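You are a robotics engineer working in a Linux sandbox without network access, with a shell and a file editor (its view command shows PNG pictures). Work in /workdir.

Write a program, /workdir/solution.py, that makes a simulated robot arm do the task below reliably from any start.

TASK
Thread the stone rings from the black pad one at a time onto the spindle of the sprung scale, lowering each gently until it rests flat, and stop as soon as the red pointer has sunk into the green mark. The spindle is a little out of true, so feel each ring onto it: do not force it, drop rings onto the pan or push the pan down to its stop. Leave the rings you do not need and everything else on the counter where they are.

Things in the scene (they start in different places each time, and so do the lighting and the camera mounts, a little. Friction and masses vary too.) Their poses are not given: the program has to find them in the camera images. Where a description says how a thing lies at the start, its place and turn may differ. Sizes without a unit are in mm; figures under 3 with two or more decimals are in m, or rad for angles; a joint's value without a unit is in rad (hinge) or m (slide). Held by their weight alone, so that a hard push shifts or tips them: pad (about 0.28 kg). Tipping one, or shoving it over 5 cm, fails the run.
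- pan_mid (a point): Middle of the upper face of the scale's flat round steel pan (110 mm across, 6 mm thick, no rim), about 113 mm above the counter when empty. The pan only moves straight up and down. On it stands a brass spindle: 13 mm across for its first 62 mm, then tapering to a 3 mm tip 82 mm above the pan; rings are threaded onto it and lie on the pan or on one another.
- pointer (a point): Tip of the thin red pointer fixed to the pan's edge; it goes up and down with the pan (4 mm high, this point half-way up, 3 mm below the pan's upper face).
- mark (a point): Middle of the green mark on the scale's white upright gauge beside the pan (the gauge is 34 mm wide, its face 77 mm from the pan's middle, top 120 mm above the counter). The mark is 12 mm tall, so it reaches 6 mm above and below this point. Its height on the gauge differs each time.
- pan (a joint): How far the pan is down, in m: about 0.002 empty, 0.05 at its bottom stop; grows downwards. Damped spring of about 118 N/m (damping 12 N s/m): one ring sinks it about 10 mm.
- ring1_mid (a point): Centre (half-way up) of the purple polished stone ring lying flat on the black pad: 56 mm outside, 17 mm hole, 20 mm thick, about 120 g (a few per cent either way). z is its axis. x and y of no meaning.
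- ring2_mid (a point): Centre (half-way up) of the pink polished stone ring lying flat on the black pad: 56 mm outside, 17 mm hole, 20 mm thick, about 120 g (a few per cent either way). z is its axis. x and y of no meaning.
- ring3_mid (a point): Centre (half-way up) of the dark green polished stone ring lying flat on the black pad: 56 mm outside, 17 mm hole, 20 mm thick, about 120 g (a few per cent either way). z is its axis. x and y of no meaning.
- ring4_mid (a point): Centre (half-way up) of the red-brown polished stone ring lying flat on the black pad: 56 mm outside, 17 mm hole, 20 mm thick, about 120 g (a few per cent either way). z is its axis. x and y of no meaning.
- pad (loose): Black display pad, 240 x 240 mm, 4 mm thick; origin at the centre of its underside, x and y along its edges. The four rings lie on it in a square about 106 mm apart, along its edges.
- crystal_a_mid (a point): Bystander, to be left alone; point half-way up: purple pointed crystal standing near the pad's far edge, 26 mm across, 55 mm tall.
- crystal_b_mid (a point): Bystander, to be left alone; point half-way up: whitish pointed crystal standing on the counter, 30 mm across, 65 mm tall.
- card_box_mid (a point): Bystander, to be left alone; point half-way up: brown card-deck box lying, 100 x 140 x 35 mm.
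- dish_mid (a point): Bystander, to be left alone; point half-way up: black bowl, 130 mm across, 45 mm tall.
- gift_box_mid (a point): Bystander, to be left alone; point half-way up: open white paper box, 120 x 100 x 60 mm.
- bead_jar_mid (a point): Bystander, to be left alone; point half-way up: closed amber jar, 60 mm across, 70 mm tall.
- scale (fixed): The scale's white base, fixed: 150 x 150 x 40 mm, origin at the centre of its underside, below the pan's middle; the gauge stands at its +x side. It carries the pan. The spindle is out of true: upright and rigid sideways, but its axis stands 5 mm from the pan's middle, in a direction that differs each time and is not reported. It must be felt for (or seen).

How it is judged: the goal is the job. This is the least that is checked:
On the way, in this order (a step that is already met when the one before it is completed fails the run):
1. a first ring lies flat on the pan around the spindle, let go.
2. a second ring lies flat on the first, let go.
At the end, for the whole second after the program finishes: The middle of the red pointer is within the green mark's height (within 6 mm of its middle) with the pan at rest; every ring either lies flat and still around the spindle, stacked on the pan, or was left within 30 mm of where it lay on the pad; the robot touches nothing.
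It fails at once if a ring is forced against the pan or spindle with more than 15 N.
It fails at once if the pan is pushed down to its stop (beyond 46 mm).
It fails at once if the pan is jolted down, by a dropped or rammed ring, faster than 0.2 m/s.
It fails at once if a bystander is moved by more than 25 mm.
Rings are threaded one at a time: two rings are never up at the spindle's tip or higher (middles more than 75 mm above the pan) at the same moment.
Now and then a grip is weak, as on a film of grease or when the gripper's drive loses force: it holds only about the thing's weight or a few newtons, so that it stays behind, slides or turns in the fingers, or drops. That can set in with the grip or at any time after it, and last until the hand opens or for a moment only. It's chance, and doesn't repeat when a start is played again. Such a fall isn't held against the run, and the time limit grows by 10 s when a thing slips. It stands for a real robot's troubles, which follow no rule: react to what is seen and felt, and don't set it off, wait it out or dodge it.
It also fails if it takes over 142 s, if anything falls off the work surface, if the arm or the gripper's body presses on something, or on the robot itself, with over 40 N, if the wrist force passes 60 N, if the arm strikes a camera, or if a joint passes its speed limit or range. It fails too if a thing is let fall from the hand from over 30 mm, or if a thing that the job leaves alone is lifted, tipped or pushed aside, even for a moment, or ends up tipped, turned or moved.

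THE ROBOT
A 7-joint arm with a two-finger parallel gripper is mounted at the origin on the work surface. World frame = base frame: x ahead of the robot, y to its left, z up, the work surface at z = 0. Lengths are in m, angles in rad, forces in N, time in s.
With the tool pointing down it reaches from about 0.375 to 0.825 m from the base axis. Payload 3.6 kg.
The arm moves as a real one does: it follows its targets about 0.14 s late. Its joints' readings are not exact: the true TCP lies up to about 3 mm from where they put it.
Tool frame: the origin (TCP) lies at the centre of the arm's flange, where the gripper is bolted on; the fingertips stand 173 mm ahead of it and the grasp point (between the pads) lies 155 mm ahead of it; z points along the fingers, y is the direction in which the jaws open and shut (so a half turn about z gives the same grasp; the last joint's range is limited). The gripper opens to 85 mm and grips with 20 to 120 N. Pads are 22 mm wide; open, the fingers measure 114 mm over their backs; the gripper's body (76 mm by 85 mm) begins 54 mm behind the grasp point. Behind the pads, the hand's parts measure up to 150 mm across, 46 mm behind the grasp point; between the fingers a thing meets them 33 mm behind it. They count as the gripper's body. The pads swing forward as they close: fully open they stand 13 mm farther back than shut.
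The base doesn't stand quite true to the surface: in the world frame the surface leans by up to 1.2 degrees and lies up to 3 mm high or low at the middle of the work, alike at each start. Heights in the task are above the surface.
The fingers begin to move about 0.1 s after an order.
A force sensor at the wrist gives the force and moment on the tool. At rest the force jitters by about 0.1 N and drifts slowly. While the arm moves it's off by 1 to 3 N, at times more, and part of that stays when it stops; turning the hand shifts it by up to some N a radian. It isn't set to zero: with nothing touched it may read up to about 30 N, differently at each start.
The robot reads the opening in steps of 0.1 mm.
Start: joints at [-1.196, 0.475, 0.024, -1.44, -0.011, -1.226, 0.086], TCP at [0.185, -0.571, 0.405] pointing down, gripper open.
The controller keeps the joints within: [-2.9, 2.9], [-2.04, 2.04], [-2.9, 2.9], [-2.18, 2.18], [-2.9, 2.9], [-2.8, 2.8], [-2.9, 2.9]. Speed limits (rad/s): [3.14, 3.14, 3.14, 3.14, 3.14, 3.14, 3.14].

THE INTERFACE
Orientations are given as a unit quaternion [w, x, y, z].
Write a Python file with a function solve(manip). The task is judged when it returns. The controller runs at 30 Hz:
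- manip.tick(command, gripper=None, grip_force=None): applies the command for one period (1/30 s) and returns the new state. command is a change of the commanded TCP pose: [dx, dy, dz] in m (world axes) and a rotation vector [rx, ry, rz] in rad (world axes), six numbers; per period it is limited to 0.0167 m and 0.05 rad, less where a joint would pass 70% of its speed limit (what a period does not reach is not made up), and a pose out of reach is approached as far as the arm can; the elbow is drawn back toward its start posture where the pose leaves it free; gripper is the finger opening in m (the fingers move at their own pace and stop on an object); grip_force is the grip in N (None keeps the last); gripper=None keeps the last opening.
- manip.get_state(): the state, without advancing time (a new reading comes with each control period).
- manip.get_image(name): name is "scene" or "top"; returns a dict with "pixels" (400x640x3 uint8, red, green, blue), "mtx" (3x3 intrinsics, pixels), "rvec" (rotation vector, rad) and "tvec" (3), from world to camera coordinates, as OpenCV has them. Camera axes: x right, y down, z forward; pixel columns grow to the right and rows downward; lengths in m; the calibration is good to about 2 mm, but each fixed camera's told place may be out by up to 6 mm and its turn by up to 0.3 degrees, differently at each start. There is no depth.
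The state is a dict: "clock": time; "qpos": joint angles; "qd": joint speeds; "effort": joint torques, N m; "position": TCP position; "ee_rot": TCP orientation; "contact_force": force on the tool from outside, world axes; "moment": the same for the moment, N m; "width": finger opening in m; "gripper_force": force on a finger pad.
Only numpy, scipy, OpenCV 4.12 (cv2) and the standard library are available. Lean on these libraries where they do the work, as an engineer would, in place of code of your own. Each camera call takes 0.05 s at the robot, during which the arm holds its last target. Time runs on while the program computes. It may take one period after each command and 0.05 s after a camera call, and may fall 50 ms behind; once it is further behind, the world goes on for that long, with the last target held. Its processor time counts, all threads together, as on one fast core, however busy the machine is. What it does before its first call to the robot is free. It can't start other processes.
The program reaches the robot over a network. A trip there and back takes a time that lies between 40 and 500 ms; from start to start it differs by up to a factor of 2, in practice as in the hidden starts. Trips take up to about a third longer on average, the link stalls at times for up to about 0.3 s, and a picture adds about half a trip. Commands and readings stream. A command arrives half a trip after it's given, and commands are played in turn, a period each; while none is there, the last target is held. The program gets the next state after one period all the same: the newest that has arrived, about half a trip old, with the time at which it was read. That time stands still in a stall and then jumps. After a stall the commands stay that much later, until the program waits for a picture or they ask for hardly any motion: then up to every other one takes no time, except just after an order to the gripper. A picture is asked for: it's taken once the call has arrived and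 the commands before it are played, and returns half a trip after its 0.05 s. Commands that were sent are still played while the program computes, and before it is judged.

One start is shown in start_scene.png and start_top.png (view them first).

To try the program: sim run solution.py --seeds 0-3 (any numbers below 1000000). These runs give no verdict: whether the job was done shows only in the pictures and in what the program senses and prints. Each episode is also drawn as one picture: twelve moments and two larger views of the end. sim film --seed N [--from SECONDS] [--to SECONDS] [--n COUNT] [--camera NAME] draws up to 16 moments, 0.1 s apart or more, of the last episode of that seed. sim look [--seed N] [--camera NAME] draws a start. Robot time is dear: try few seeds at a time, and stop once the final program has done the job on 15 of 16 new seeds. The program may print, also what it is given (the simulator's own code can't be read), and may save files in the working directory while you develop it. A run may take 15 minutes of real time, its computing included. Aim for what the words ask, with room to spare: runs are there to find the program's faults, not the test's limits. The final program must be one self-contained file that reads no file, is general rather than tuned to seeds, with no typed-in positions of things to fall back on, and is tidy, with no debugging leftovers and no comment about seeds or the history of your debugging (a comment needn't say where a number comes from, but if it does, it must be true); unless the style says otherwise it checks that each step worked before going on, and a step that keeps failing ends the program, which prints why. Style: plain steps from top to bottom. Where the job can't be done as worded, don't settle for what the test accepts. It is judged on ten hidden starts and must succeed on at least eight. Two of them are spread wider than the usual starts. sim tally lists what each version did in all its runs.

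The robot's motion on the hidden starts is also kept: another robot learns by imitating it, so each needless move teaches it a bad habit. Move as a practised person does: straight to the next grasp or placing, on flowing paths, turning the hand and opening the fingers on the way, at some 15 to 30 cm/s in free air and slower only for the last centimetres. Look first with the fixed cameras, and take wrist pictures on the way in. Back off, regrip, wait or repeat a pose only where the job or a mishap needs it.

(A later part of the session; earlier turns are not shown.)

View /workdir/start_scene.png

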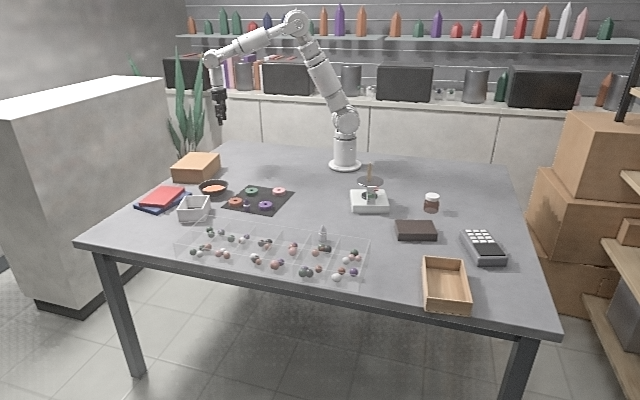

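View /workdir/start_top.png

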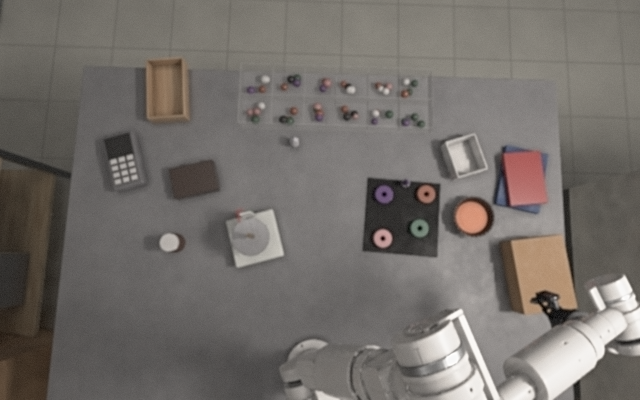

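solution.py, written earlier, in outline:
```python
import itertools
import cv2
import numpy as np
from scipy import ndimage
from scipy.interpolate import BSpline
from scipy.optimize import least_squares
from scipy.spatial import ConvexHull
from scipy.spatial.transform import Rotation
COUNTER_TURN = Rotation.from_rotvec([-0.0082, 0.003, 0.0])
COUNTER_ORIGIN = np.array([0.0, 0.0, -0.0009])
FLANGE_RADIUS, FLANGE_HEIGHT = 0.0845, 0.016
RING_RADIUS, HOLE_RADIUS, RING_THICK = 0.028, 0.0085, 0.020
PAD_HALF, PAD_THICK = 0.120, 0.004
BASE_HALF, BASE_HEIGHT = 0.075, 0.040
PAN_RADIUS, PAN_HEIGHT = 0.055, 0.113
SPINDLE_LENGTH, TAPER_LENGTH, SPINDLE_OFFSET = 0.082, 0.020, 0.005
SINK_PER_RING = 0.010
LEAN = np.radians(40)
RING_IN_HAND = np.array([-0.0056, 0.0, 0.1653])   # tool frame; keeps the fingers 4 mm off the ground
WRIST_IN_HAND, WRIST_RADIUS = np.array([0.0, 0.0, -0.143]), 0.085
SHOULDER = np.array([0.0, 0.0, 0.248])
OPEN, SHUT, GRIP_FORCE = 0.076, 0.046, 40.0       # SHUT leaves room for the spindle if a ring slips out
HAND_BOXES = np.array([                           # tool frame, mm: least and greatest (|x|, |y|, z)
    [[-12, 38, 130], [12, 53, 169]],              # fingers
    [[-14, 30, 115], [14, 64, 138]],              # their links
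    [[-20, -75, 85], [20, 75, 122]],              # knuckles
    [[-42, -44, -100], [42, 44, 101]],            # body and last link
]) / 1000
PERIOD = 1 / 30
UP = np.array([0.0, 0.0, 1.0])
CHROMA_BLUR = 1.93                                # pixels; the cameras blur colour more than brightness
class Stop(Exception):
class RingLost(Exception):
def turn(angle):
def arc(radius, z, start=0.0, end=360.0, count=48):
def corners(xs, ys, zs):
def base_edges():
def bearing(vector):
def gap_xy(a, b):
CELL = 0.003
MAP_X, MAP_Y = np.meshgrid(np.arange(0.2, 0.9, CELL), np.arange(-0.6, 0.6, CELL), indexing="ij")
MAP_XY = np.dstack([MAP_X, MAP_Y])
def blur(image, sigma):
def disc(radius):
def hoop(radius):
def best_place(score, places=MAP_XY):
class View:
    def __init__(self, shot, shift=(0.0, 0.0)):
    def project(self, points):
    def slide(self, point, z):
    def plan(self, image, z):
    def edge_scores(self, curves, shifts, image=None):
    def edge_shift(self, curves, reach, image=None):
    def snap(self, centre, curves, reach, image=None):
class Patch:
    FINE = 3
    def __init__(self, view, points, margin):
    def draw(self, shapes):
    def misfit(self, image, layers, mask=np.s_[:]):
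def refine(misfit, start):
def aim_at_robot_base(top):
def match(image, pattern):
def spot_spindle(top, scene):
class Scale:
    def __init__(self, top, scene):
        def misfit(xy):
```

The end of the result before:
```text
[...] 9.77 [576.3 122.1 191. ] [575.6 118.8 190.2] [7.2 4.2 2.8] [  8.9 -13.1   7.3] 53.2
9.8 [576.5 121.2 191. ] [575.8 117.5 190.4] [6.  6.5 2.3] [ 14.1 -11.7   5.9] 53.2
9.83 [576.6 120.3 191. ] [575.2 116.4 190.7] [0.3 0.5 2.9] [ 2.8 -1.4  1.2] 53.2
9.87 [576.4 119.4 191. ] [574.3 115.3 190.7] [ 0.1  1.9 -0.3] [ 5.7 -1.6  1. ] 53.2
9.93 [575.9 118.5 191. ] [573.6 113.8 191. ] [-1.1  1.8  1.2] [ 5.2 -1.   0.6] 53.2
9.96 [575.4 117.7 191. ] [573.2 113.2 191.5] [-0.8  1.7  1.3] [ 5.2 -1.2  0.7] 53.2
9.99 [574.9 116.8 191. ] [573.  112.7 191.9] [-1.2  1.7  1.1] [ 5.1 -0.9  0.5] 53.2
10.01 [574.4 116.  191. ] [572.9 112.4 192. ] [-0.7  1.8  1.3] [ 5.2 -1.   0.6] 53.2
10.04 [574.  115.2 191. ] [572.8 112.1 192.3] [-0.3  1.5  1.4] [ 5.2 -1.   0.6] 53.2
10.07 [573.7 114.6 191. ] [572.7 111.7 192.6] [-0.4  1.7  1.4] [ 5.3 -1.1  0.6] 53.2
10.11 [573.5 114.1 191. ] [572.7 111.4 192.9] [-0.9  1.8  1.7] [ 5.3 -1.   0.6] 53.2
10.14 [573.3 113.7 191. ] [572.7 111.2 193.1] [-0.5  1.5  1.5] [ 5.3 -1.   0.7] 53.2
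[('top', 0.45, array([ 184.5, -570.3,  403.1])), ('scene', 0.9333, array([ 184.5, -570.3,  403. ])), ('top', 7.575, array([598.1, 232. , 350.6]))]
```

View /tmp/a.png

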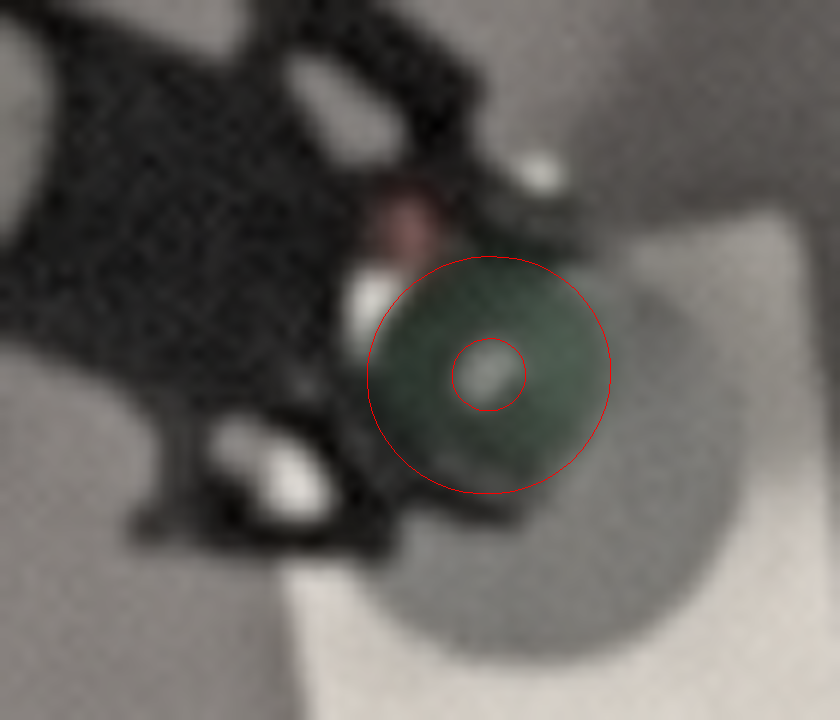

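```bash
cd /workdir; python3 - <<'E'
import sys,pickle;sys.path[:0]=['.','dev']
from solution import *
np.set_printoptions(precision=1,suppress=True,linewidth=220)
R=pickle.load(open('data/r1.pkl','rb'));log=R['log']
for l in log[1::2]:
    if 3.6<l['clock']<5.4 or 6.8<l['clock']<8.9:
        rot=COUNTER_TURN*hand_rotation(*l['pose'][3:]);e=(Rotation.from_quat(l['ee_rot'],scalar_first=True)*rot.inv()).as_rotvec()
        print(round(l['clock'],2),l['position']*1e3,e*1e3,l['qpos']*1e3,l['effort'])
print()
log,_=pickle.load(open('data/probe.pkl','rb'))
for l in log[1040::4]:
    e=(Rotation.from_quat(l['ee_rot'],scalar_first=True)*Rotation.from_quat(l['cq']).inv()).as_rotvec()
    p=l['position']+Rotation.from_quat(l['ee_rot'],scalar_first=True).apply([0,0,.16])
    if 37.5<l['clock']<53:print(round(l['clock'],2),l['tag'],(l['position']-l['cmd'])*1e3,e*1e3,p*1e3,l['qpos']*1e3)
E
```

```text
3.62 [467.8 -96.  256.7] [65.6 -5.1 45.2] [  188.3   529.3  -195.8 -2037.3  -738.4  -854.3  2299.2] [  0.1 -22.6  -2.8  12.   -1.8  -1.9   0.1]
3.68 [477.7 -82.5 244.1] [46.3 -2.6 33.4] [  214.9   569.4  -193.3 -2016.9  -738.4  -869.4  2344.5] [  1.5 -25.1  -2.1  11.8  -0.6  -1.8   0.1]
3.74 [485.1 -72.3 232.9] [34.6 -1.2 27.3] [  233.1   601.6  -190.6 -2001.4  -737.8  -875.9  2376.1] [  1.2 -26.7  -2.6  11.1  -0.1  -1.9   0.1]
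3.81 [491.5 -63.2 220.4] [26.6  0.3 22.1] [  248.3   634.4  -188.1 -1987.7  -736.2  -876.7  2404.5] [  1.2 -27.7  -2.9  10.9  -0.1  -0.7   0.1]
3.91 [497.7 -54.2 202.6] [21.2  1.8 17.8] [  263.1   676.4  -187.2 -1974.9  -735.7  -866.4  2437. ] [  2.  -28.4  -3.5  10.8  -0.5  -0.4   0.1]
3.98 [500.2 -50.  191.2] [21.8  2.1 16.6] [  269.8   700.7  -187.2 -1970.3  -735.7  -854.   2454.4] [  2.3 -29.1  -7.5  10.7  -1.4  -0.4   0.1]
4.05 [501.9 -46.9 179.8] [22.8  2.7 16.4] [  275.6   724.5  -188.7 -1967.5  -737.1  -838.6  2470.3] [  1.8 -30.1  -8.3  11.   -1.8  -0.4   0.1]
4.12 [503.  -46.3 171.5] [22.2  2.9 15.9] [  278.7   742.6  -192.5 -1965.5  -739.8  -825.7  2481.3] [  2.4 -29.7  -7.8  10.4  -1.7  -0.4   0.1]
4.18 [503.7 -46.7 164. ] [21.5  3.5 14.5] [  280.7   758.9  -196.9 -1964.   -742.   -813.5  2490.2] [  2.7 -30.6  -7.8  10.3  -1.7  -0.4   0.1]
4.25 [504.  -47.4 157.9] [21.   4.2 12.9] [  281.9   772.6  -201.3 -1962.9  -743.6  -802.8  2497. ] [  2.7 -31.1  -7.9  10.2  -1.7  -0.4   0.1]
4.27 [504.1 -47.7 156.5] [20.8  4.3 12.4] [  282.1   775.5  -202.3 -1962.7  -743.9  -800.5  2498.4] [  2.7 -31.2  -8.   10.2  -1.7  -0.4   0.1]
4.32 [504.2 -48.5 153.2] [20.6  4.8 10.9] [  282.5   783.2  -205.4 -1962.1  -744.3  -794.3  2501.6] [  2.7 -31.5  -8.   10.1  -1.7  -0.4   0.2]
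4.38 [504.2 -49.9 150.1] [20.1  5.3  8.7] [  282.4   790.5  -209.1 -1961.3  -744.3  -788.3  2503.9] [  2.7 -31.6  -8.1  10.1  -1.3  -0.4   0.1]
4.42 [504.3 -50.7 149.1] [19.8  5.5  7.8] [  282.    793.   -210.8 -1960.9  -744.3  -786.2  2504.2] [  2.7 -31.4  -8.1  10.1  -0.8  -0.4   0.2]
4.48 [504.4 -52.5 148.1] [19.   5.3  5.4] [  280.8   796.2  -213.9 -1960.   -744.1  -783.3  2504.2] [  3.  -30.6  -8.    9.8   0.1  -0.4  -0.1]
4.64 [504.7 -51.5 147.5] [19.2  4.7  6.9] [  287.7   799.7  -220.6 -1958.1  -738.4  -779.4  2500.8] [  2.6 -29.9  -7.8   9.4   0.7  -0.5  -0.3]
4.71 [505.1 -50.6 148. ] [18.5  3.9  8.5] [  291.8   800.   -223.8 -1956.7  -736.   -779.   2498.8] [  2.4 -24.7  -5.7   8.8   0.5   0.   -0.2]
4.78 [505.  -50.2 148. ] [17.8  4.4  9.4] [  294.9   801.1  -226.8 -1956.3  -733.9  -778.2  2496.8] [  2.7 -27.8  -6.3   8.4   0.7   0.2  -0.2]
4.85 [505.  -50.3 148. ] [18.1  4.3  9.2] [  296.7   801.9  -229.5 -1955.5  -731.1  -777.   2494.5] [  2.7 -27.2  -6.4   8.3   0.7   0.3  -0.2]
4.92 [505.  -50.3 148. ] [18.   4.3  9.2] [  298.7   802.8  -232.  -1954.9  -728.9  -776.   2492.7] [  2.7 -27.3  -6.4   8.2   0.7   0.3  -0.2]
4.96 [505.  -50.3 148. ] [18.   4.3  9.2] [  299.8   803.3  -233.5 -1954.6  -727.5  -775.3  2491.6] [  2.7 -27.2  -6.5   8.2   0.7   0.4  -0.3]
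5.03 [505.  -50.3 148. ] [18.   4.3  9.2] [  301.6   804.1  -236.  -1954.   -725.3  -774.3  2489.8] [  2.7 -27.3  -6.4   8.2   0.7   0.3  -0.2]
5.12 [505.  -50.3 148. ] [18.   4.3  9.2] [  304.1   805.2  -239.3 -1953.3  -722.3  -772.9  2487.3] [  2.7 -27.3  -6.5   8.2   0.7   0.3  -0.2]
5.18 [505.  -50.3 148. ] [18.1  4.3  9.2] [  305.8   805.9  -241.6 -1952.7  -720.1  -772.   2485.5] [  2.7 -28.3  -6.6   8.3   0.7   0.2  -0.2]
5.25 [504.9 -50.3 148.2] [19.1  5.1  9.2] [  307.    806.   -243.3 -1952.2  -716.8  -771.5  2481.8] [  3.5 -44.3  -7.1   8.6   0.5  -1.   -0.2]
5.32 [504.3 -49.8 149. ] [20.7  9.1 10.1] [  308.4   804.4  -243.7 -1952.2  -711.2  -774.1  2474.4] [  3.3 -60.2  -9.   10.5  -0.2  -2.3  -0.1]
5.38 [503.9 -49.4 154.3] [20.  12.2 10.5] [  309.9   794.3  -243.8 -1951.3  -705.   -785.5  2462.9] [  3.2 -58.5  -9.3  11.1  -0.1  -2.2  -0.2]
6.83 [582.7 194.4 366.1] [21.7  4.4 19.7] [  553.1   673.3   -89.7 -1377.2  -471.7 -1550.5  2331.2] [  0.8 -33.1  -2.5  17.   -1.   -2.    0.2]
6.89 [586.  204.2 364.6] [21.1  4.4 19. ] [  560.4   688.    -85.3 -1352.9  -468.2 -1565.2  2337.2] [  2.4 -33.8  -1.6  17.2  -0.9  -2.    0.1]
7.62 [598.1 231.8 350.6] [19.9  6.   9.3] [  580.5   746.6   -79.6 -1279.3  -451.7 -1596.9  2358.7] [  2.7 -35.6  -6.5  17.8  -0.9  -1.6  -0.2]
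7.68 [598.3 231.5 350.6] [19.8  6.   8.7] [  580.2   746.7   -79.9 -1279.3  -451.6 -1596.9  2358.6] [  2.7 -35.6  -6.5  17.8  -0.9  -1.5  -0.1]
7.76 [598.4 231.1 350.6] [19.7  6.1  8.1] [  579.7   746.8   -80.1 -1279.2  -451.6 -1596.9  2358.5] [  2.7 -35.6  -6.5  17.8  -0.9  -1.4  -0.1]
7.83 [598.6 230.7 350.6] [19.6  6.1  7.5] [  579.1   746.9   -80.2 -1279.2  -451.6 -1596.9  2358.5] [  2.7 -35.6  -6.5  17.8  -0.9  -1.4  -0.1]
7.88 [598.7 230.4 350.6] [19.6  6.1  7. ] [  578.7   746.9   -80.3 -1279.2  -451.6 -1596.9  2358.5] [  2.7 -35.6  -6.5  17.8  -1.   -1.3  -0.1]
7.93 [598.8 230.1 350.6] [19.6  6.1  6.4] [  578.1   746.9   -80.3 -1279.2  -451.6 -1596.9  2358.4] [  2.7 -35.5  -6.5  17.8  -0.9  -1.2  -0.1]
8.0 [599.  229.6 350.5] [19.5  6.1  5.7] [  577.4   746.9   -80.4 -1279.2  -451.6 -1596.9  2358.4] [  2.7 -35.5  -6.5  17.8  -0.9  -1.2  -0.1]
8.07 [599.2 229.  350.6] [19.2  6.2  4.9] [  576.8   747.    -81.1 -1279.2  -451.5 -1596.9  2358.1] [  4.  -35.6  -6.1  16.8  -0.9  -0.7  -0.1]
8.15 [599.4 229.1 350.3] [20.   4.9  6.2] [  577.8   747.5   -82.9 -1279.2  -451.  -1594.3  2357.1] [  2.5 -34.7  -6.6  11.2  -1.   -0.3  -0.1]
8.22 [600.  229.  349.2] [21.4  2.2  8.4] [  578.7   748.7   -85.2 -1280.1  -450.8 -1588.1  2356.6] [  2.4 -34.1  -6.5   7.4  -0.8  -0.4  -0.1]
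8.28 [599.9 228.3 346.7] [21.4  2.6 10. ] [  579.3   750.3   -87.4 -1284.3  -450.3 -1581.9  2356.3] [  0.8 -35.4  -6.7   8.2  -0.9  -0.4  -0.1]
8.34 [599.7 227.2 343.7] [21.   3.7 11.4] [  579.7   752.4   -89.9 -1289.6  -449.8 -1574.8  2355.9] [ -0.9 -35.6  -6.7   8.4  -1.   -0.4  -0.1]
8.41 [599.8 226.  340.6] [20.6  4.3 12.2] [  579.6   754.6   -92.5 -1294.6  -449.4 -1567.4  2355.9] [ -1.3 -34.6  -6.5   8.   -0.9  -0.3  -0. ]
8.5 [599.9 224.4 335. ] [20.3  5.2 12. ] [  579.2   759.2   -95.3 -1301.9  -448.2 -1556.2  2357.9] [ -0.6 -35.5  -6.7   8.2  -0.9  -0.4   0.1]
8.55 [600.1 223.7 331.8] [20.5  5.4 11.5] [  578.9   762.2   -96.6 -1305.4  -447.3 -1550.   2359.8] [  0.1 -35.9  -7.1   7.9  -1.   -0.6   0.1]
8.62 [600.1 223.5 328.1] [20.5  5.2 11.3] [  579.5   765.7   -98.1 -1309.3  -446.3 -1543.   2362.5] [  1.3 -36.   -7.3   7.6  -1.   -0.7   0.1]
8.7 [599.7 224.2 324.6] [20.   4.5 11.4] [  582.    769.2  -100.1 -1312.9  -445.1 -1536.6  2366.2] [  2.1 -36.4  -7.2   7.7  -1.   -0.6   0.1]
8.77 [599.1 225.3 322.8] [19.7  5.2 13.8] [  584.9   771.1  -101.7 -1314.7  -444.3 -1533.6  2366.5] [  1.9 -36.6  -7.2   8.   -0.9  -0.5   0.2]
8.82 [599.  225.7 322. ] [20.3  5.6 14.5] [  585.9   772.   -102.3 -1315.3  -443.3 -1532.   2366.5] [  0.  -36.3  -8.5   7.7  -1.2  -0.6   0.1]
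8.89 [599.2 225.1 321.8] [20.3  4.8 13.5] [  585.7   772.4  -103.8 -1315.4  -442.7 -1530.8  2366.5] [ -1.3 -35.7  -7.6   7.4  -1.1  -0.8  -0.1]

37.58 tilt [ -5.4 -32.7 -32. ] [ 88.  190.8 253.6] [394.5 351.9 185.6] [ 1332.9   520.1  -415.7 -1758.3  -247.9  -938.   1577.2]
37.7 tilt [ -6.6 -29.8 -30.2] [ 83.8 181.8 244.5] [398.7 355.  197. ] [ 1362.5   537.7  -439.3 -1726.8  -274.4  -980.7  1654.8]
37.84 tilt [ -5.6 -25.9 -25.7] [ 73.3 157.8 211.7] [404.8 356.3 210.8] [ 1387.1   559.2  -463.6 -1688.2  -302.4 -1034.8  1740.1]
38.01 tilt [ -4.3 -19.8 -18.8] [ 57.3 121.1 162.4] [410.4 357.7 226.1] [ 1407.7   583.2  -484.7 -1644.1  -329.5 -1098.1  1826.6]
38.13 tilt [ -3.3 -15.3 -13.8] [ 45.4  93.9 125.9] [413.7 358.6 236.5] [ 1417.7   599.4  -495.8 -1613.6  -346.4 -1142.7  1881.3]
38.26 tilt [ -2.2 -10.2  -7.9] [31.8 62.6 84.1] [416.2 359.3 245.6] [ 1423.9   613.2  -502.9 -1586.6  -360.7 -1182.9  1927.1]
38.38 tilt [-1.3 -6.1 -3.3] [19.9 37.7 50.2] [417.9 359.7 252.7] [ 1426.6   623.6  -506.3 -1565.6  -372.1 -1215.5  1961.7]
38.55 tilt [-0.1 -2.1  0.7] [ 4.5 11.7 14.3] [419.5 359.4 259.6] [ 1426.8   635.1  -506.8 -1544.3  -386.  -1251.4  1998. ]
38.63 tilt [ 0.1 -1.2  1.8] [0.5 5.1 5.5] [420.  359.2 261.4] [ 1426.2   637.4  -505.8 -1539.6  -390.5 -1260.4  2007.4]
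38.76 tilt [ 0.3 -0.3  1.8] [-2.9  1.7  0.1] [420.1 359.3 261.9] [ 1422.3   637.8  -498.8 -1537.3  -396.6 -1267.6  2016.2]
38.85 tilt [0.5 0.1 1. ] [-5.   1.3 -1.1] [420.2 359.4 261.3] [ 1418.5   637.8  -492.4 -1537.3  -400.7 -1270.1  2020.3]
39.08 tilt [1.1 1.  0.8] [-4.9  0.5 -1.5] [420.9 360.3 261.2] [ 1409.1   634.   -476.9 -1537.3  -410.4 -1273.7  2028.3]
39.18 tilt [1.1 0.8 1.5] [-3.5  0.3 -1.6] [420.9 360.2 261.8] [ 1405.    630.   -469.9 -1538.6  -414.7 -1275.2  2031.8]
40.53 d0.015 [ 0.7 -0.4  3.6] [-3.9  1.6 -2.3] [420.3 359.  261.8] [ 1386.1   615.8  -436.7 -1547.9  -435.1 -1282.1  2048.4]
40.67 d0.015 [ 0.7 -0.4  5.6] [-3.9  1.6 -2.3] [420.3 359.  261.8] [ 1386.1   615.8  -436.7 -1547.9  -435.1 -1282.1  2048.4]
40.8 d0.015 [ 0.7 -0.3  7.6] [-3.7  1.6 -2.4] [420.3 359.  261.8] [ 1386.    615.8  -436.5 -1547.9  -435.2 -1282.1  2048.6]
40.89 d0.015 [ 0.6 -0.5  8.8] [-4.8  1.9 -2.7] [420.2 358.8 261.1] [ 1384.7   615.8  -434.  -1549.4  -436.6 -1282.1  2050.4]
41.06 d0.015 [ 0.6 -0.6  9.1] [-5.   1.9 -3.1] [420.1 358.6 259.4] [ 1380.9   615.2  -427.6 -1552.9  -440.2 -1280.4  2055.5]
41.21 d0.015 [ 0.7 -0.5  9. ] [-4.4  1.8 -2.7] [420.2 358.8 257.2] [ 1376.8   614.9  -420.5 -1556.8  -444.1 -1277.1  2061. ]
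41.35 d0.015 [ 0.7 -0.5  9.1] [-4.2  1.7 -2.6] [420.3 358.8 255.3] [ 1373.4   614.8  -414.6 -1560.2  -447.4 -1274.4  2065.8]
41.44 d0.015 [ 0.7 -0.4  9.9] [-4.1  1.7 -2.5] [420.3 358.9 254.1] [ 1371.3   614.8  -410.9 -1562.3  -449.5 -1272.7  2068.8]
41.61 d0.015 [ 0.7 -0.4  9.5] [-3.9  1.6 -2.4] [420.3 359.  251.7] [ 1367.1   614.8  -403.7 -1566.6  -453.5 -1269.5  2074.7]
41.71 d0.015 [ 0.7 -0.4 10.1] [-3.8  1.6 -2.3] [420.3 359.  250.3] [ 1364.5   614.8  -399.4 -1569.2  -455.8 -1267.5  2078.3]
41.86 d0.015 [ 0.7 -0.4  9.9] [-3.5  1.5 -2.3] [420.3 359.  248.1] [ 1360.9   614.8  -393.2 -1573.1  -459.3 -1264.4  2083.7]
42.0 d0.015 [ 0.7 -0.5 10. ] [-3.1  1.4 -2.3] [420.3 359.  246.2] [ 1357.5   614.8  -387.5 -1576.7  -462.4 -1261.5  2088.6]
42.14 d0.015 [ 0.7 -0.5 10.1] [-2.7  1.3 -2.3] [420.3 359.  244.2] [ 1354.4   614.8  -382.2 -1580.2  -465.4 -1258.6  2093.4]
42.26 d0.015 [ 0.7 -0.6 10.6] [-2.2  1.2 -2.3] [420.3 359.  242.7] [ 1351.8   614.8  -377.9 -1583.1  -467.7 -1256.2  2097.3]
42.41 d0.015 [ 0.6 -0.7 10.7] [-1.5  1.1 -2.3] [420.3 359.  240.8] [ 1348.7   614.8  -372.7 -1586.7  -470.7 -1253.   2102.2]
42.52 d0.015 [ 0.7 -0.7 11.2] [-1.1  0.9 -2.3] [420.4 359.  239.3] [ 1346.3   614.9  -368.8 -1589.4  -472.9 -1250.5  2105.9]
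42.67 d0.015 [ 0.7 -0.6 10.3] [-2.2  1.2 -2.3] [420.3 359.  236.4] [ 1343.4   617.1  -363.9 -1592.9  -475.5 -1247.2  2110.6]
42.77 d0.015 [ 0.7 -0.5 10.6] [-2.9  1.4 -2.3] [420.3 359.  234.8] [ 1341.7   618.3  -361.1 -1595.   -477.1 -1245.2  2113.4]
42.92 d0.015 [ 0.7 -0.4 10.1] [-3.5  1.5 -2.3] [420.3 359.  232.2] [ 1339.    620.   -356.7 -1598.4  -479.6 -1241.9  2117.9]
43.08 d0.015 [ 0.7 -0.4  9.5] [-3.8  1.6 -2.3] [420.3 359.  229.7] [ 1336.3   621.5  -352.2 -1601.8  -482.1 -1238.4  2122.6]
43.15 d0.015 [ 0.7 -0.4 10.7] [-3.9  1.7 -2.3] [420.3 359.  228.9] [ 1335.4   622.   -350.7 -1603.1  -482.9 -1237.2  2124.1]
43.27 d0.015 [ 0.7 -0.4 11.4] [-3.8  1.5 -2.3] [420.3 359.  227.6] [ 1333.9   622.7  -348.3 -1604.9  -484.3 -1235.2  2126.7]
43.48 d0.015 [ 0.7 -0.4 10.4] [-3.9  1.6 -2.3] [420.3 359.  224.6] [ 1330.9   624.5  -343.3 -1609.2  -487.2 -1230.7  2132.3]
43.58 d0.015 [ 0.7 -0.4 10.9] [-3.9  1.6 -2.3] [420.3 359.  223.1] [ 1329.4   625.5  -340.9 -1611.2  -488.5 -1228.4  2135.1]
43.73 d0.015 [ 0.7 -0.4 10.7] [-3.9  1.6 -2.3] [420.3 359.  220.9] [ 1327.3   626.9  -337.6 -1614.1  -490.4 -1225.1  2139. ]
43.86 d0.015 [ 0.7 -0.4 10.7] [-3.9  1.6 -2.3] [420.3 359.  218.9] [ 1325.5   628.2  -334.6 -1616.8  -492.1 -1222.   2142.6]
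44.01 d0.015 [ 0.7 -0.4 10.5] [-3.9  1.6 -2.3] [420.3 359.  216.7] [ 1323.5   629.8  -331.4 -1619.8  -494.  -1218.5  2146.5]
44.14 d0.015 [ 0.7 -0.4 10.5] [-3.9  1.6 -2.3] [420.3 359.  214.7] [ 1321.9   631.3  -328.7 -1622.4  -495.6 -1215.3  2150. ]
44.27 d0.015 [ 0.7 -0.4 10.6] [-3.9  1.6 -2.3] [420.3 359.  212.8] [ 1320.4   632.8  -326.3 -1624.7  -497.  -1212.3  2153.2]
44.37 d0.015 [ 0.7 -0.4 11.1] [-3.9  1.6 -2.3] [420.3 359.  211.3] [ 1319.2   634.   -324.4 -1626.6  -498.1 -1210.   2155.7]
44.52 w [ 0.7 -0.4  8.7] [-3.9  1.6 -2.3] [420.3 359.  208.9] [ 1317.4   635.9  -321.6 -1629.6  -499.8 -1206.2  2159.7]
44.66 w [ 0.7 -0.4  6.7] [-3.9  1.6 -2.3] [420.3 359.  206.9] [ 1316.    637.6  -319.4 -1632.   -501.2 -1202.9  2162.9]
44.78 w [ 0.7 -0.4  4.9] [-3.8  1.6 -2.3] [420.3 359.  205.1] [ 1314.7   639.2  -317.3 -1634.2  -502.4 -1199.9  2166. ]
44.95 w [ 0.7 -0.4  2.4] [-3.9  1.7 -2.3] [420.3 359.  202.6] [ 1313.1   641.3  -314.7 -1637.1  -504.  -1196.   2169.8]
45.03 w [ 0.7 -0.4  1.9] [-4.   1.7 -2.3] [420.3 359.  202.1] [ 1312.3   641.7  -313.5 -1637.9  -504.8 -1195.3  2171. ]
45.14 w [ 0.7 -0.4  1.6] [-4.1  1.7 -2.3] [420.3 359.  201.8] [ 1311.4   641.7  -312.1 -1638.3  -505.7 -1195.2  2172. ]
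45.27 w [ 0.7 -0.3  1.2] [-4.3  1.7 -2.1] [420.4 359.  201.5] [ 1310.3   641.7  -310.3 -1638.8  -506.8 -1195.2  2173. ]
45.46 w [ 0.8 -0.2  0.8] [-4.5  1.9 -1.8] [420.4 359.2 201.1] [ 1308.8   641.7  -308.  -1639.2  -508.2 -1195.2  2174.1]
45.61 w [ 0.8 -0.1  0.5] [-4.7  2.  -1.6] [420.5 359.2 200.8] [ 1307.7   641.7  -306.2 -1639.6  -509.2 -1195.2  2175. ]
45.74 up [ 0.8 -0.1 -4.1] [-5.6  2.2 -1.8] [420.4 359.1 200.6] [ 1306.7   641.7  -304.7 -1639.9  -510.2 -1196.   2175.8]
45.85 up [  0.8  -0.1 -15.3] [-6.   2.3 -2. ] [420.3 359.  200.5] [ 1305.9   641.4  -303.4 -1640.2  -510.8 -1196.6  2176.4]
46.01 up [  0.8  -0.3 -29. ] [-4.9  1.9 -2.1] [420.3 359.  201.2] [ 1304.9   639.6  -301.8 -1640.5  -511.9 -1197.3  2177.2]
46.12 up [  0.7  -0.3 -43.1] [-4.4  1.8 -2.2] [420.3 359.  201.6] [ 1304.1   638.5  -300.6 -1640.7  -512.6 -1197.7  2177.8]
46.25 up [  0.5  -0.8 -52.9] [-5.2  2.2 -3.1] [420.  358.3 203. ] [ 1303.4   635.9  -299.3 -1640.7  -513.2 -1201.4  2177.2]
46.37 up [  0.2  -1.8 -52. ] [-7.9  3.8 -3.6] [419.4 357.  208.4] [ 1302.7   628.2  -298.4 -1637.7  -513.3 -1213.4  2170.5]
46.54 w [  0.5  -1.  -34.8] [-5.5  2.4 -2.5] [420.  358.2 225.5] [ 1301.9   608.5  -297.1 -1618.5  -513.9 -1244.   2152.8]
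46.64 w [  0.6  -0.7 -23.7] [-4.6  2.  -2.2] [420.2 358.6 236.6] [ 1301.3   596.2  -296.3 -1605.9  -514.2 -1264.5  2141. ]
46.81 w [ 0.7 -0.5 -7.5] [-3.8  1.6 -2. ] [420.3 358.9 252.7] [ 1300.2   578.8  -294.8 -1586.8  -514.9 -1295.   2123.9]
46.93 w [ 0.7 -0.5 -0.5] [-3.5  1.5 -2.1] [420.4 359.  259.7] [ 1299.3   571.4  -293.5 -1578.3  -515.5 -1308.3  2116.8]
47.05 w [ 0.7 -0.5  1.1] [-3.9  1.8 -2.2] [420.3 358.9 261.3] [ 1298.5   569.6  -292.3 -1576.3  -515.9 -1312.3  2115.1]
47.11 w [ 0.7 -0.4  1.3] [-4.2  1.9 -2.2] [420.3 358.9 261.5] [ 1298.1   569.3  -291.7 -1576.1  -516.2 -1313.   2115. ]
47.33 w [ 0.7 -0.4  1.5] [-4.4  2.1 -1.7] [420.3 359.  261.7] [ 1296.9   568.6  -289.7 -1576.   -517.3 -1313.9  2115. ]
47.48 w [ 0.7 -0.3  1.7] [-4.   1.8 -1.9] [420.4 359.1 261.9] [ 1296.    568.2  -288.4 -1576.   -518.  -1314.2  2115.9]
47.6 w [ 0.7 -0.3  1.7] [-3.7  1.6 -2. ] [420.4 359.1 261.9] [ 1295.5   567.9  -287.6 -1576.   -518.4 -1314.4  2116.4]
47.73 d0.04 [ 0.8 -0.2  7.1] [-3.5  1.4 -2.1] [420.4 359.2 262. ] [ 1294.9   567.5  -286.6 -1576.   -518.9 -1314.6  2117. ]
47.88 d0.04 [ 0.8 -0.2 12.6] [-3.3  1.3 -2.1] [420.5 359.3 262.1] [ 1294.2   567.2  -285.4 -1576.   -519.5 -1314.8  2117.6]
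47.98 d0.04 [ 0.8 -0.1 17.9] [-3.1  1.2 -2.1] [420.5 359.3 262.1] [ 1293.7   567.   -284.7 -1576.   -519.9 -1315.   2117.9]
48.08 d0.04 [ 0.8 -0.1 23.3] [-3.   1.1 -2.1] [420.5 359.4 262.1] [ 1293.2   566.8  -283.9 -1576.   -520.3 -1315.2  2118.2]
48.28 d0.04 [ 0.8 -0.1 28. ] [-1.1 -0.2 -2.9] [420.6 359.6 261.5] [ 1292.4   566.6  -282.6 -1577.5  -521.2 -1312.9  2121.6]
48.4 d0.04 [ 0.7 -0.6 30.3] [ 1.2 -0.6 -2.7] [420.6 359.4 258.2] [ 1292.    567.9  -281.9 -1583.7  -521.6 -1304.5  2126.6]
48.5 d0.04 [ 0.6 -0.6 30.9] [ 0.1  0.2 -2.6] [420.4 359.2 253.6] [ 1291.6   572.6  -281.2 -1589.4  -521.8 -1296.7  2131.3]
48.67 d0.04 [ 0.7 -0.5 28.2] [-2.2  1.  -2.4] [420.4 359.1 245.7] [ 1291.1   581.4  -280.2 -1598.2  -522.5 -1283.9  2139.3]
48.79 d0.04 [ 0.7 -0.4 28. ] [-3.2  1.3 -2.3] [420.3 359.  240.2] [ 1290.7   587.5  -279.6 -1604.4  -523.  -1274.4  2145.3]
48.91 d0.04 [ 0.7 -0.4 28.4] [-3.6  1.5 -2.3] [420.3 359.  235.3] [ 1290.3   592.7  -279.  -1610.   -523.5 -1265.6  2150.9]
49.08 d0.04 [ 0.7 -0.4 27. ] [-3.8  1.5 -2.3] [420.3 359.  228.5] [ 1289.9   600.1  -278.2 -1617.6  -524.2 -1253.2  2158.8]
49.2 w [ 0.7 -0.4 23.3] [-3.9  1.6 -2.3] [420.3 359.  223.5] [ 1289.5   605.6  -277.7 -1623.2  -524.8 -1243.8  2164.7]
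49.33 w [ 0.7 -0.4 17.9] [-3.9  1.6 -2.3] [420.3 359.  218.1] [ 1289.2   611.5  -277.1 -1629.   -525.4 -1233.9  2171. ]
49.47 w [ 0.7 -0.4 12.6] [-3.9  1.6 -2.3] [420.3 359.  212.8] [ 1288.9   617.6  -276.6 -1634.6  -526.  -1224.1  2177.2]
49.6 w [ 0.7 -0.4  7.2] [-3.9  1.6 -2.3] [420.3 359.  207.4] [ 1288.5   623.7  -276.2 -1640.1  -526.6 -1214.2  2183.5]
49.72 w [ 0.7 -0.4  3.1] [-4.2  1.9 -2.3] [420.3 358.9 203.3] [ 1288.2   628.6  -275.7 -1644.2  -527.  -1207.   2188.1]
49.85 w [ 0.7 -0.4  1.9] [-4.   1.6 -2.3] [420.3 359.  202.1] [ 1287.9   629.9  -275.2 -1645.5  -527.6 -1204.5  2189.9]
49.98 w [ 0.7 -0.4  1.7] [-3.8  1.5 -2.3] [420.4 359.  201.9] [ 1287.7   629.9  -274.8 -1645.8  -527.8 -1204.2  2190.4]
50.13 w [ 0.7 -0.4  1.7] [-3.8  1.6 -2.2] [420.3 359.  201.9] [ 1287.5   629.9  -274.5 -1645.9  -528.  -1204.2  2190.6]
50.24 w [ 0.7 -0.4  1.6] [-3.8  1.6 -2.2] [420.3 359.  201.8] [ 1287.3   629.9  -274.3 -1646.   -528.1 -1204.2  2190.7]
50.41 up [ 0.7 -0.4 -1. ] [-3.9  1.6 -2.2] [420.3 359.  201.8] [ 1287.2   629.9  -274.1 -1646.   -528.2 -1204.2  2190.8]
50.54 up [  0.7  -0.4 -10.8] [-3.9  1.6 -2.2] [420.3 359.  201.7] [ 1287.    629.9  -273.8 -1646.1  -528.4 -1204.2  2190.9]
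50.62 up [  0.7  -0.3 -24.7] [-3.9  1.7 -2.2] [420.3 359.  201.7] [ 1286.9   629.9  -273.7 -1646.1  -528.4 -1204.2  2190.9]
50.79 up [  0.7  -0.3 -39.6] [-3.9  1.7 -2.1] [420.4 359.1 201.7] [ 1286.7   629.9  -273.3 -1646.1  -528.6 -1204.2  2191. ]
50.92 up [  0.4  -1.1 -51.3] [-9.9  4.2 -2.4] [419.7 357.6 202.5] [ 1286.6   629.4  -273.  -1646.2  -528.6 -1210.2  2187.4]
51.05 up [  0.5  -1.  -49.1] [-10.2   3.8  -2.1] [419.9 357.6 211.2] [ 1286.5   619.3  -273.  -1637.5  -528.6 -1226.2  2177.8]
51.21 w [  0.8  -0.6 -31.7] [-7.   1.6 -1.5] [420.5 358.4 228.7] [ 1286.4   599.   -273.  -1618.8  -528.6 -1256.1  2159.8]
51.33 w [  0.9  -0.4 -17.6] [-5.6  0.8 -0.9] [420.7 358.8 242.8] [ 1286.1   583.4  -272.5 -1603.   -528.6 -1281.3  2144.7]
51.43 w [ 0.8 -0.4 -8.2] [-4.6  1.  -1.3] [420.6 358.9 252.1] [ 1285.8   573.3  -272.1 -1591.9  -527.8 -1298.7  2134.4]
51.52 w [ 0.8 -0.4 -2.6] [-4.   1.  -1.5] [420.5 359.  257.7] [ 1285.5   567.4  -271.8 -1585.   -527.5 -1309.2  2128.3]
51.73 w [ 0.7 -0.4  1.3] [-4.3  1.7 -2. ] [420.3 358.9 261.5] [ 1284.9   563.4  -270.9 -1580.1  -527.2 -1317.5  2123.9]
51.88 w [ 0.7 -0.4  1.5] [-4.3  1.9 -2.2] [420.3 358.9 261.7] [ 1284.6   563.2  -270.4 -1579.8  -527.2 -1318.1  2123.8]
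51.93 w [ 0.7 -0.4  1.5] [-4.2  1.9 -2.2] [420.3 358.9 261.7] [ 1284.5   563.1  -270.2 -1579.8  -527.2 -1318.2  2123.8]
52.05 w [ 0.7 -0.4  1.5] [-4.1  2.1 -2.2] [420.3 359.  261.7] [ 1284.3   562.9  -269.9 -1579.8  -527.2 -1318.3  2123.8]
52.19 w [ 0.7 -0.4  1.6] [-3.9  2.3 -2.1] [420.2 359.  261.7] [ 1284.    562.7  -269.4 -1579.8  -527.2 -1318.4  2123.8]
52.41 d0.08 [ 0.6 -0.4  9.6] [-3.5  2.2 -2.4] [420.2 359.  261.7] [ 1283.6   562.5  -268.9 -1579.8  -527.2 -1318.5  2124.3]
52.48 d0.08 [ 0.6 -0.4 20.3] [-3.4  2.2 -2.6] [420.2 359.  261.7] [ 1283.5   562.5  -268.7 -1579.8  -527.2 -1318.6  2124.5]
52.63 d0.08 [ 0.6 -0.3 30.9] [-3.2  2.3 -2.7] [420.1 359.1 261.7] [ 1283.3   562.4  -268.3 -1579.8  -527.2 -1318.7  2124.8]
52.76 d0.08 [ 0.7 -0.1 41.5] [-0.6  0.8 -3.8] [420.3 359.5 261.5] [ 1283.1   562.3  -268.1 -1579.8  -527.2 -1317.   2127.5]
52.93 d0.08 [ 0.8 -0.3 42.5] [ 2.2 -0.5 -3. ] [420.6 359.8 251.7] [ 1283.1   570.9  -267.9 -1593.4  -528.2 -1295.2  2140.2]
52.98 w [ 0.7 -0.2 46.5] [ 1.  -0.  -2.7] [420.5 359.7 247.7] [ 1283.1   575.2  -267.7 -1598.1  -528.6 -1288.6  2144.1]
```

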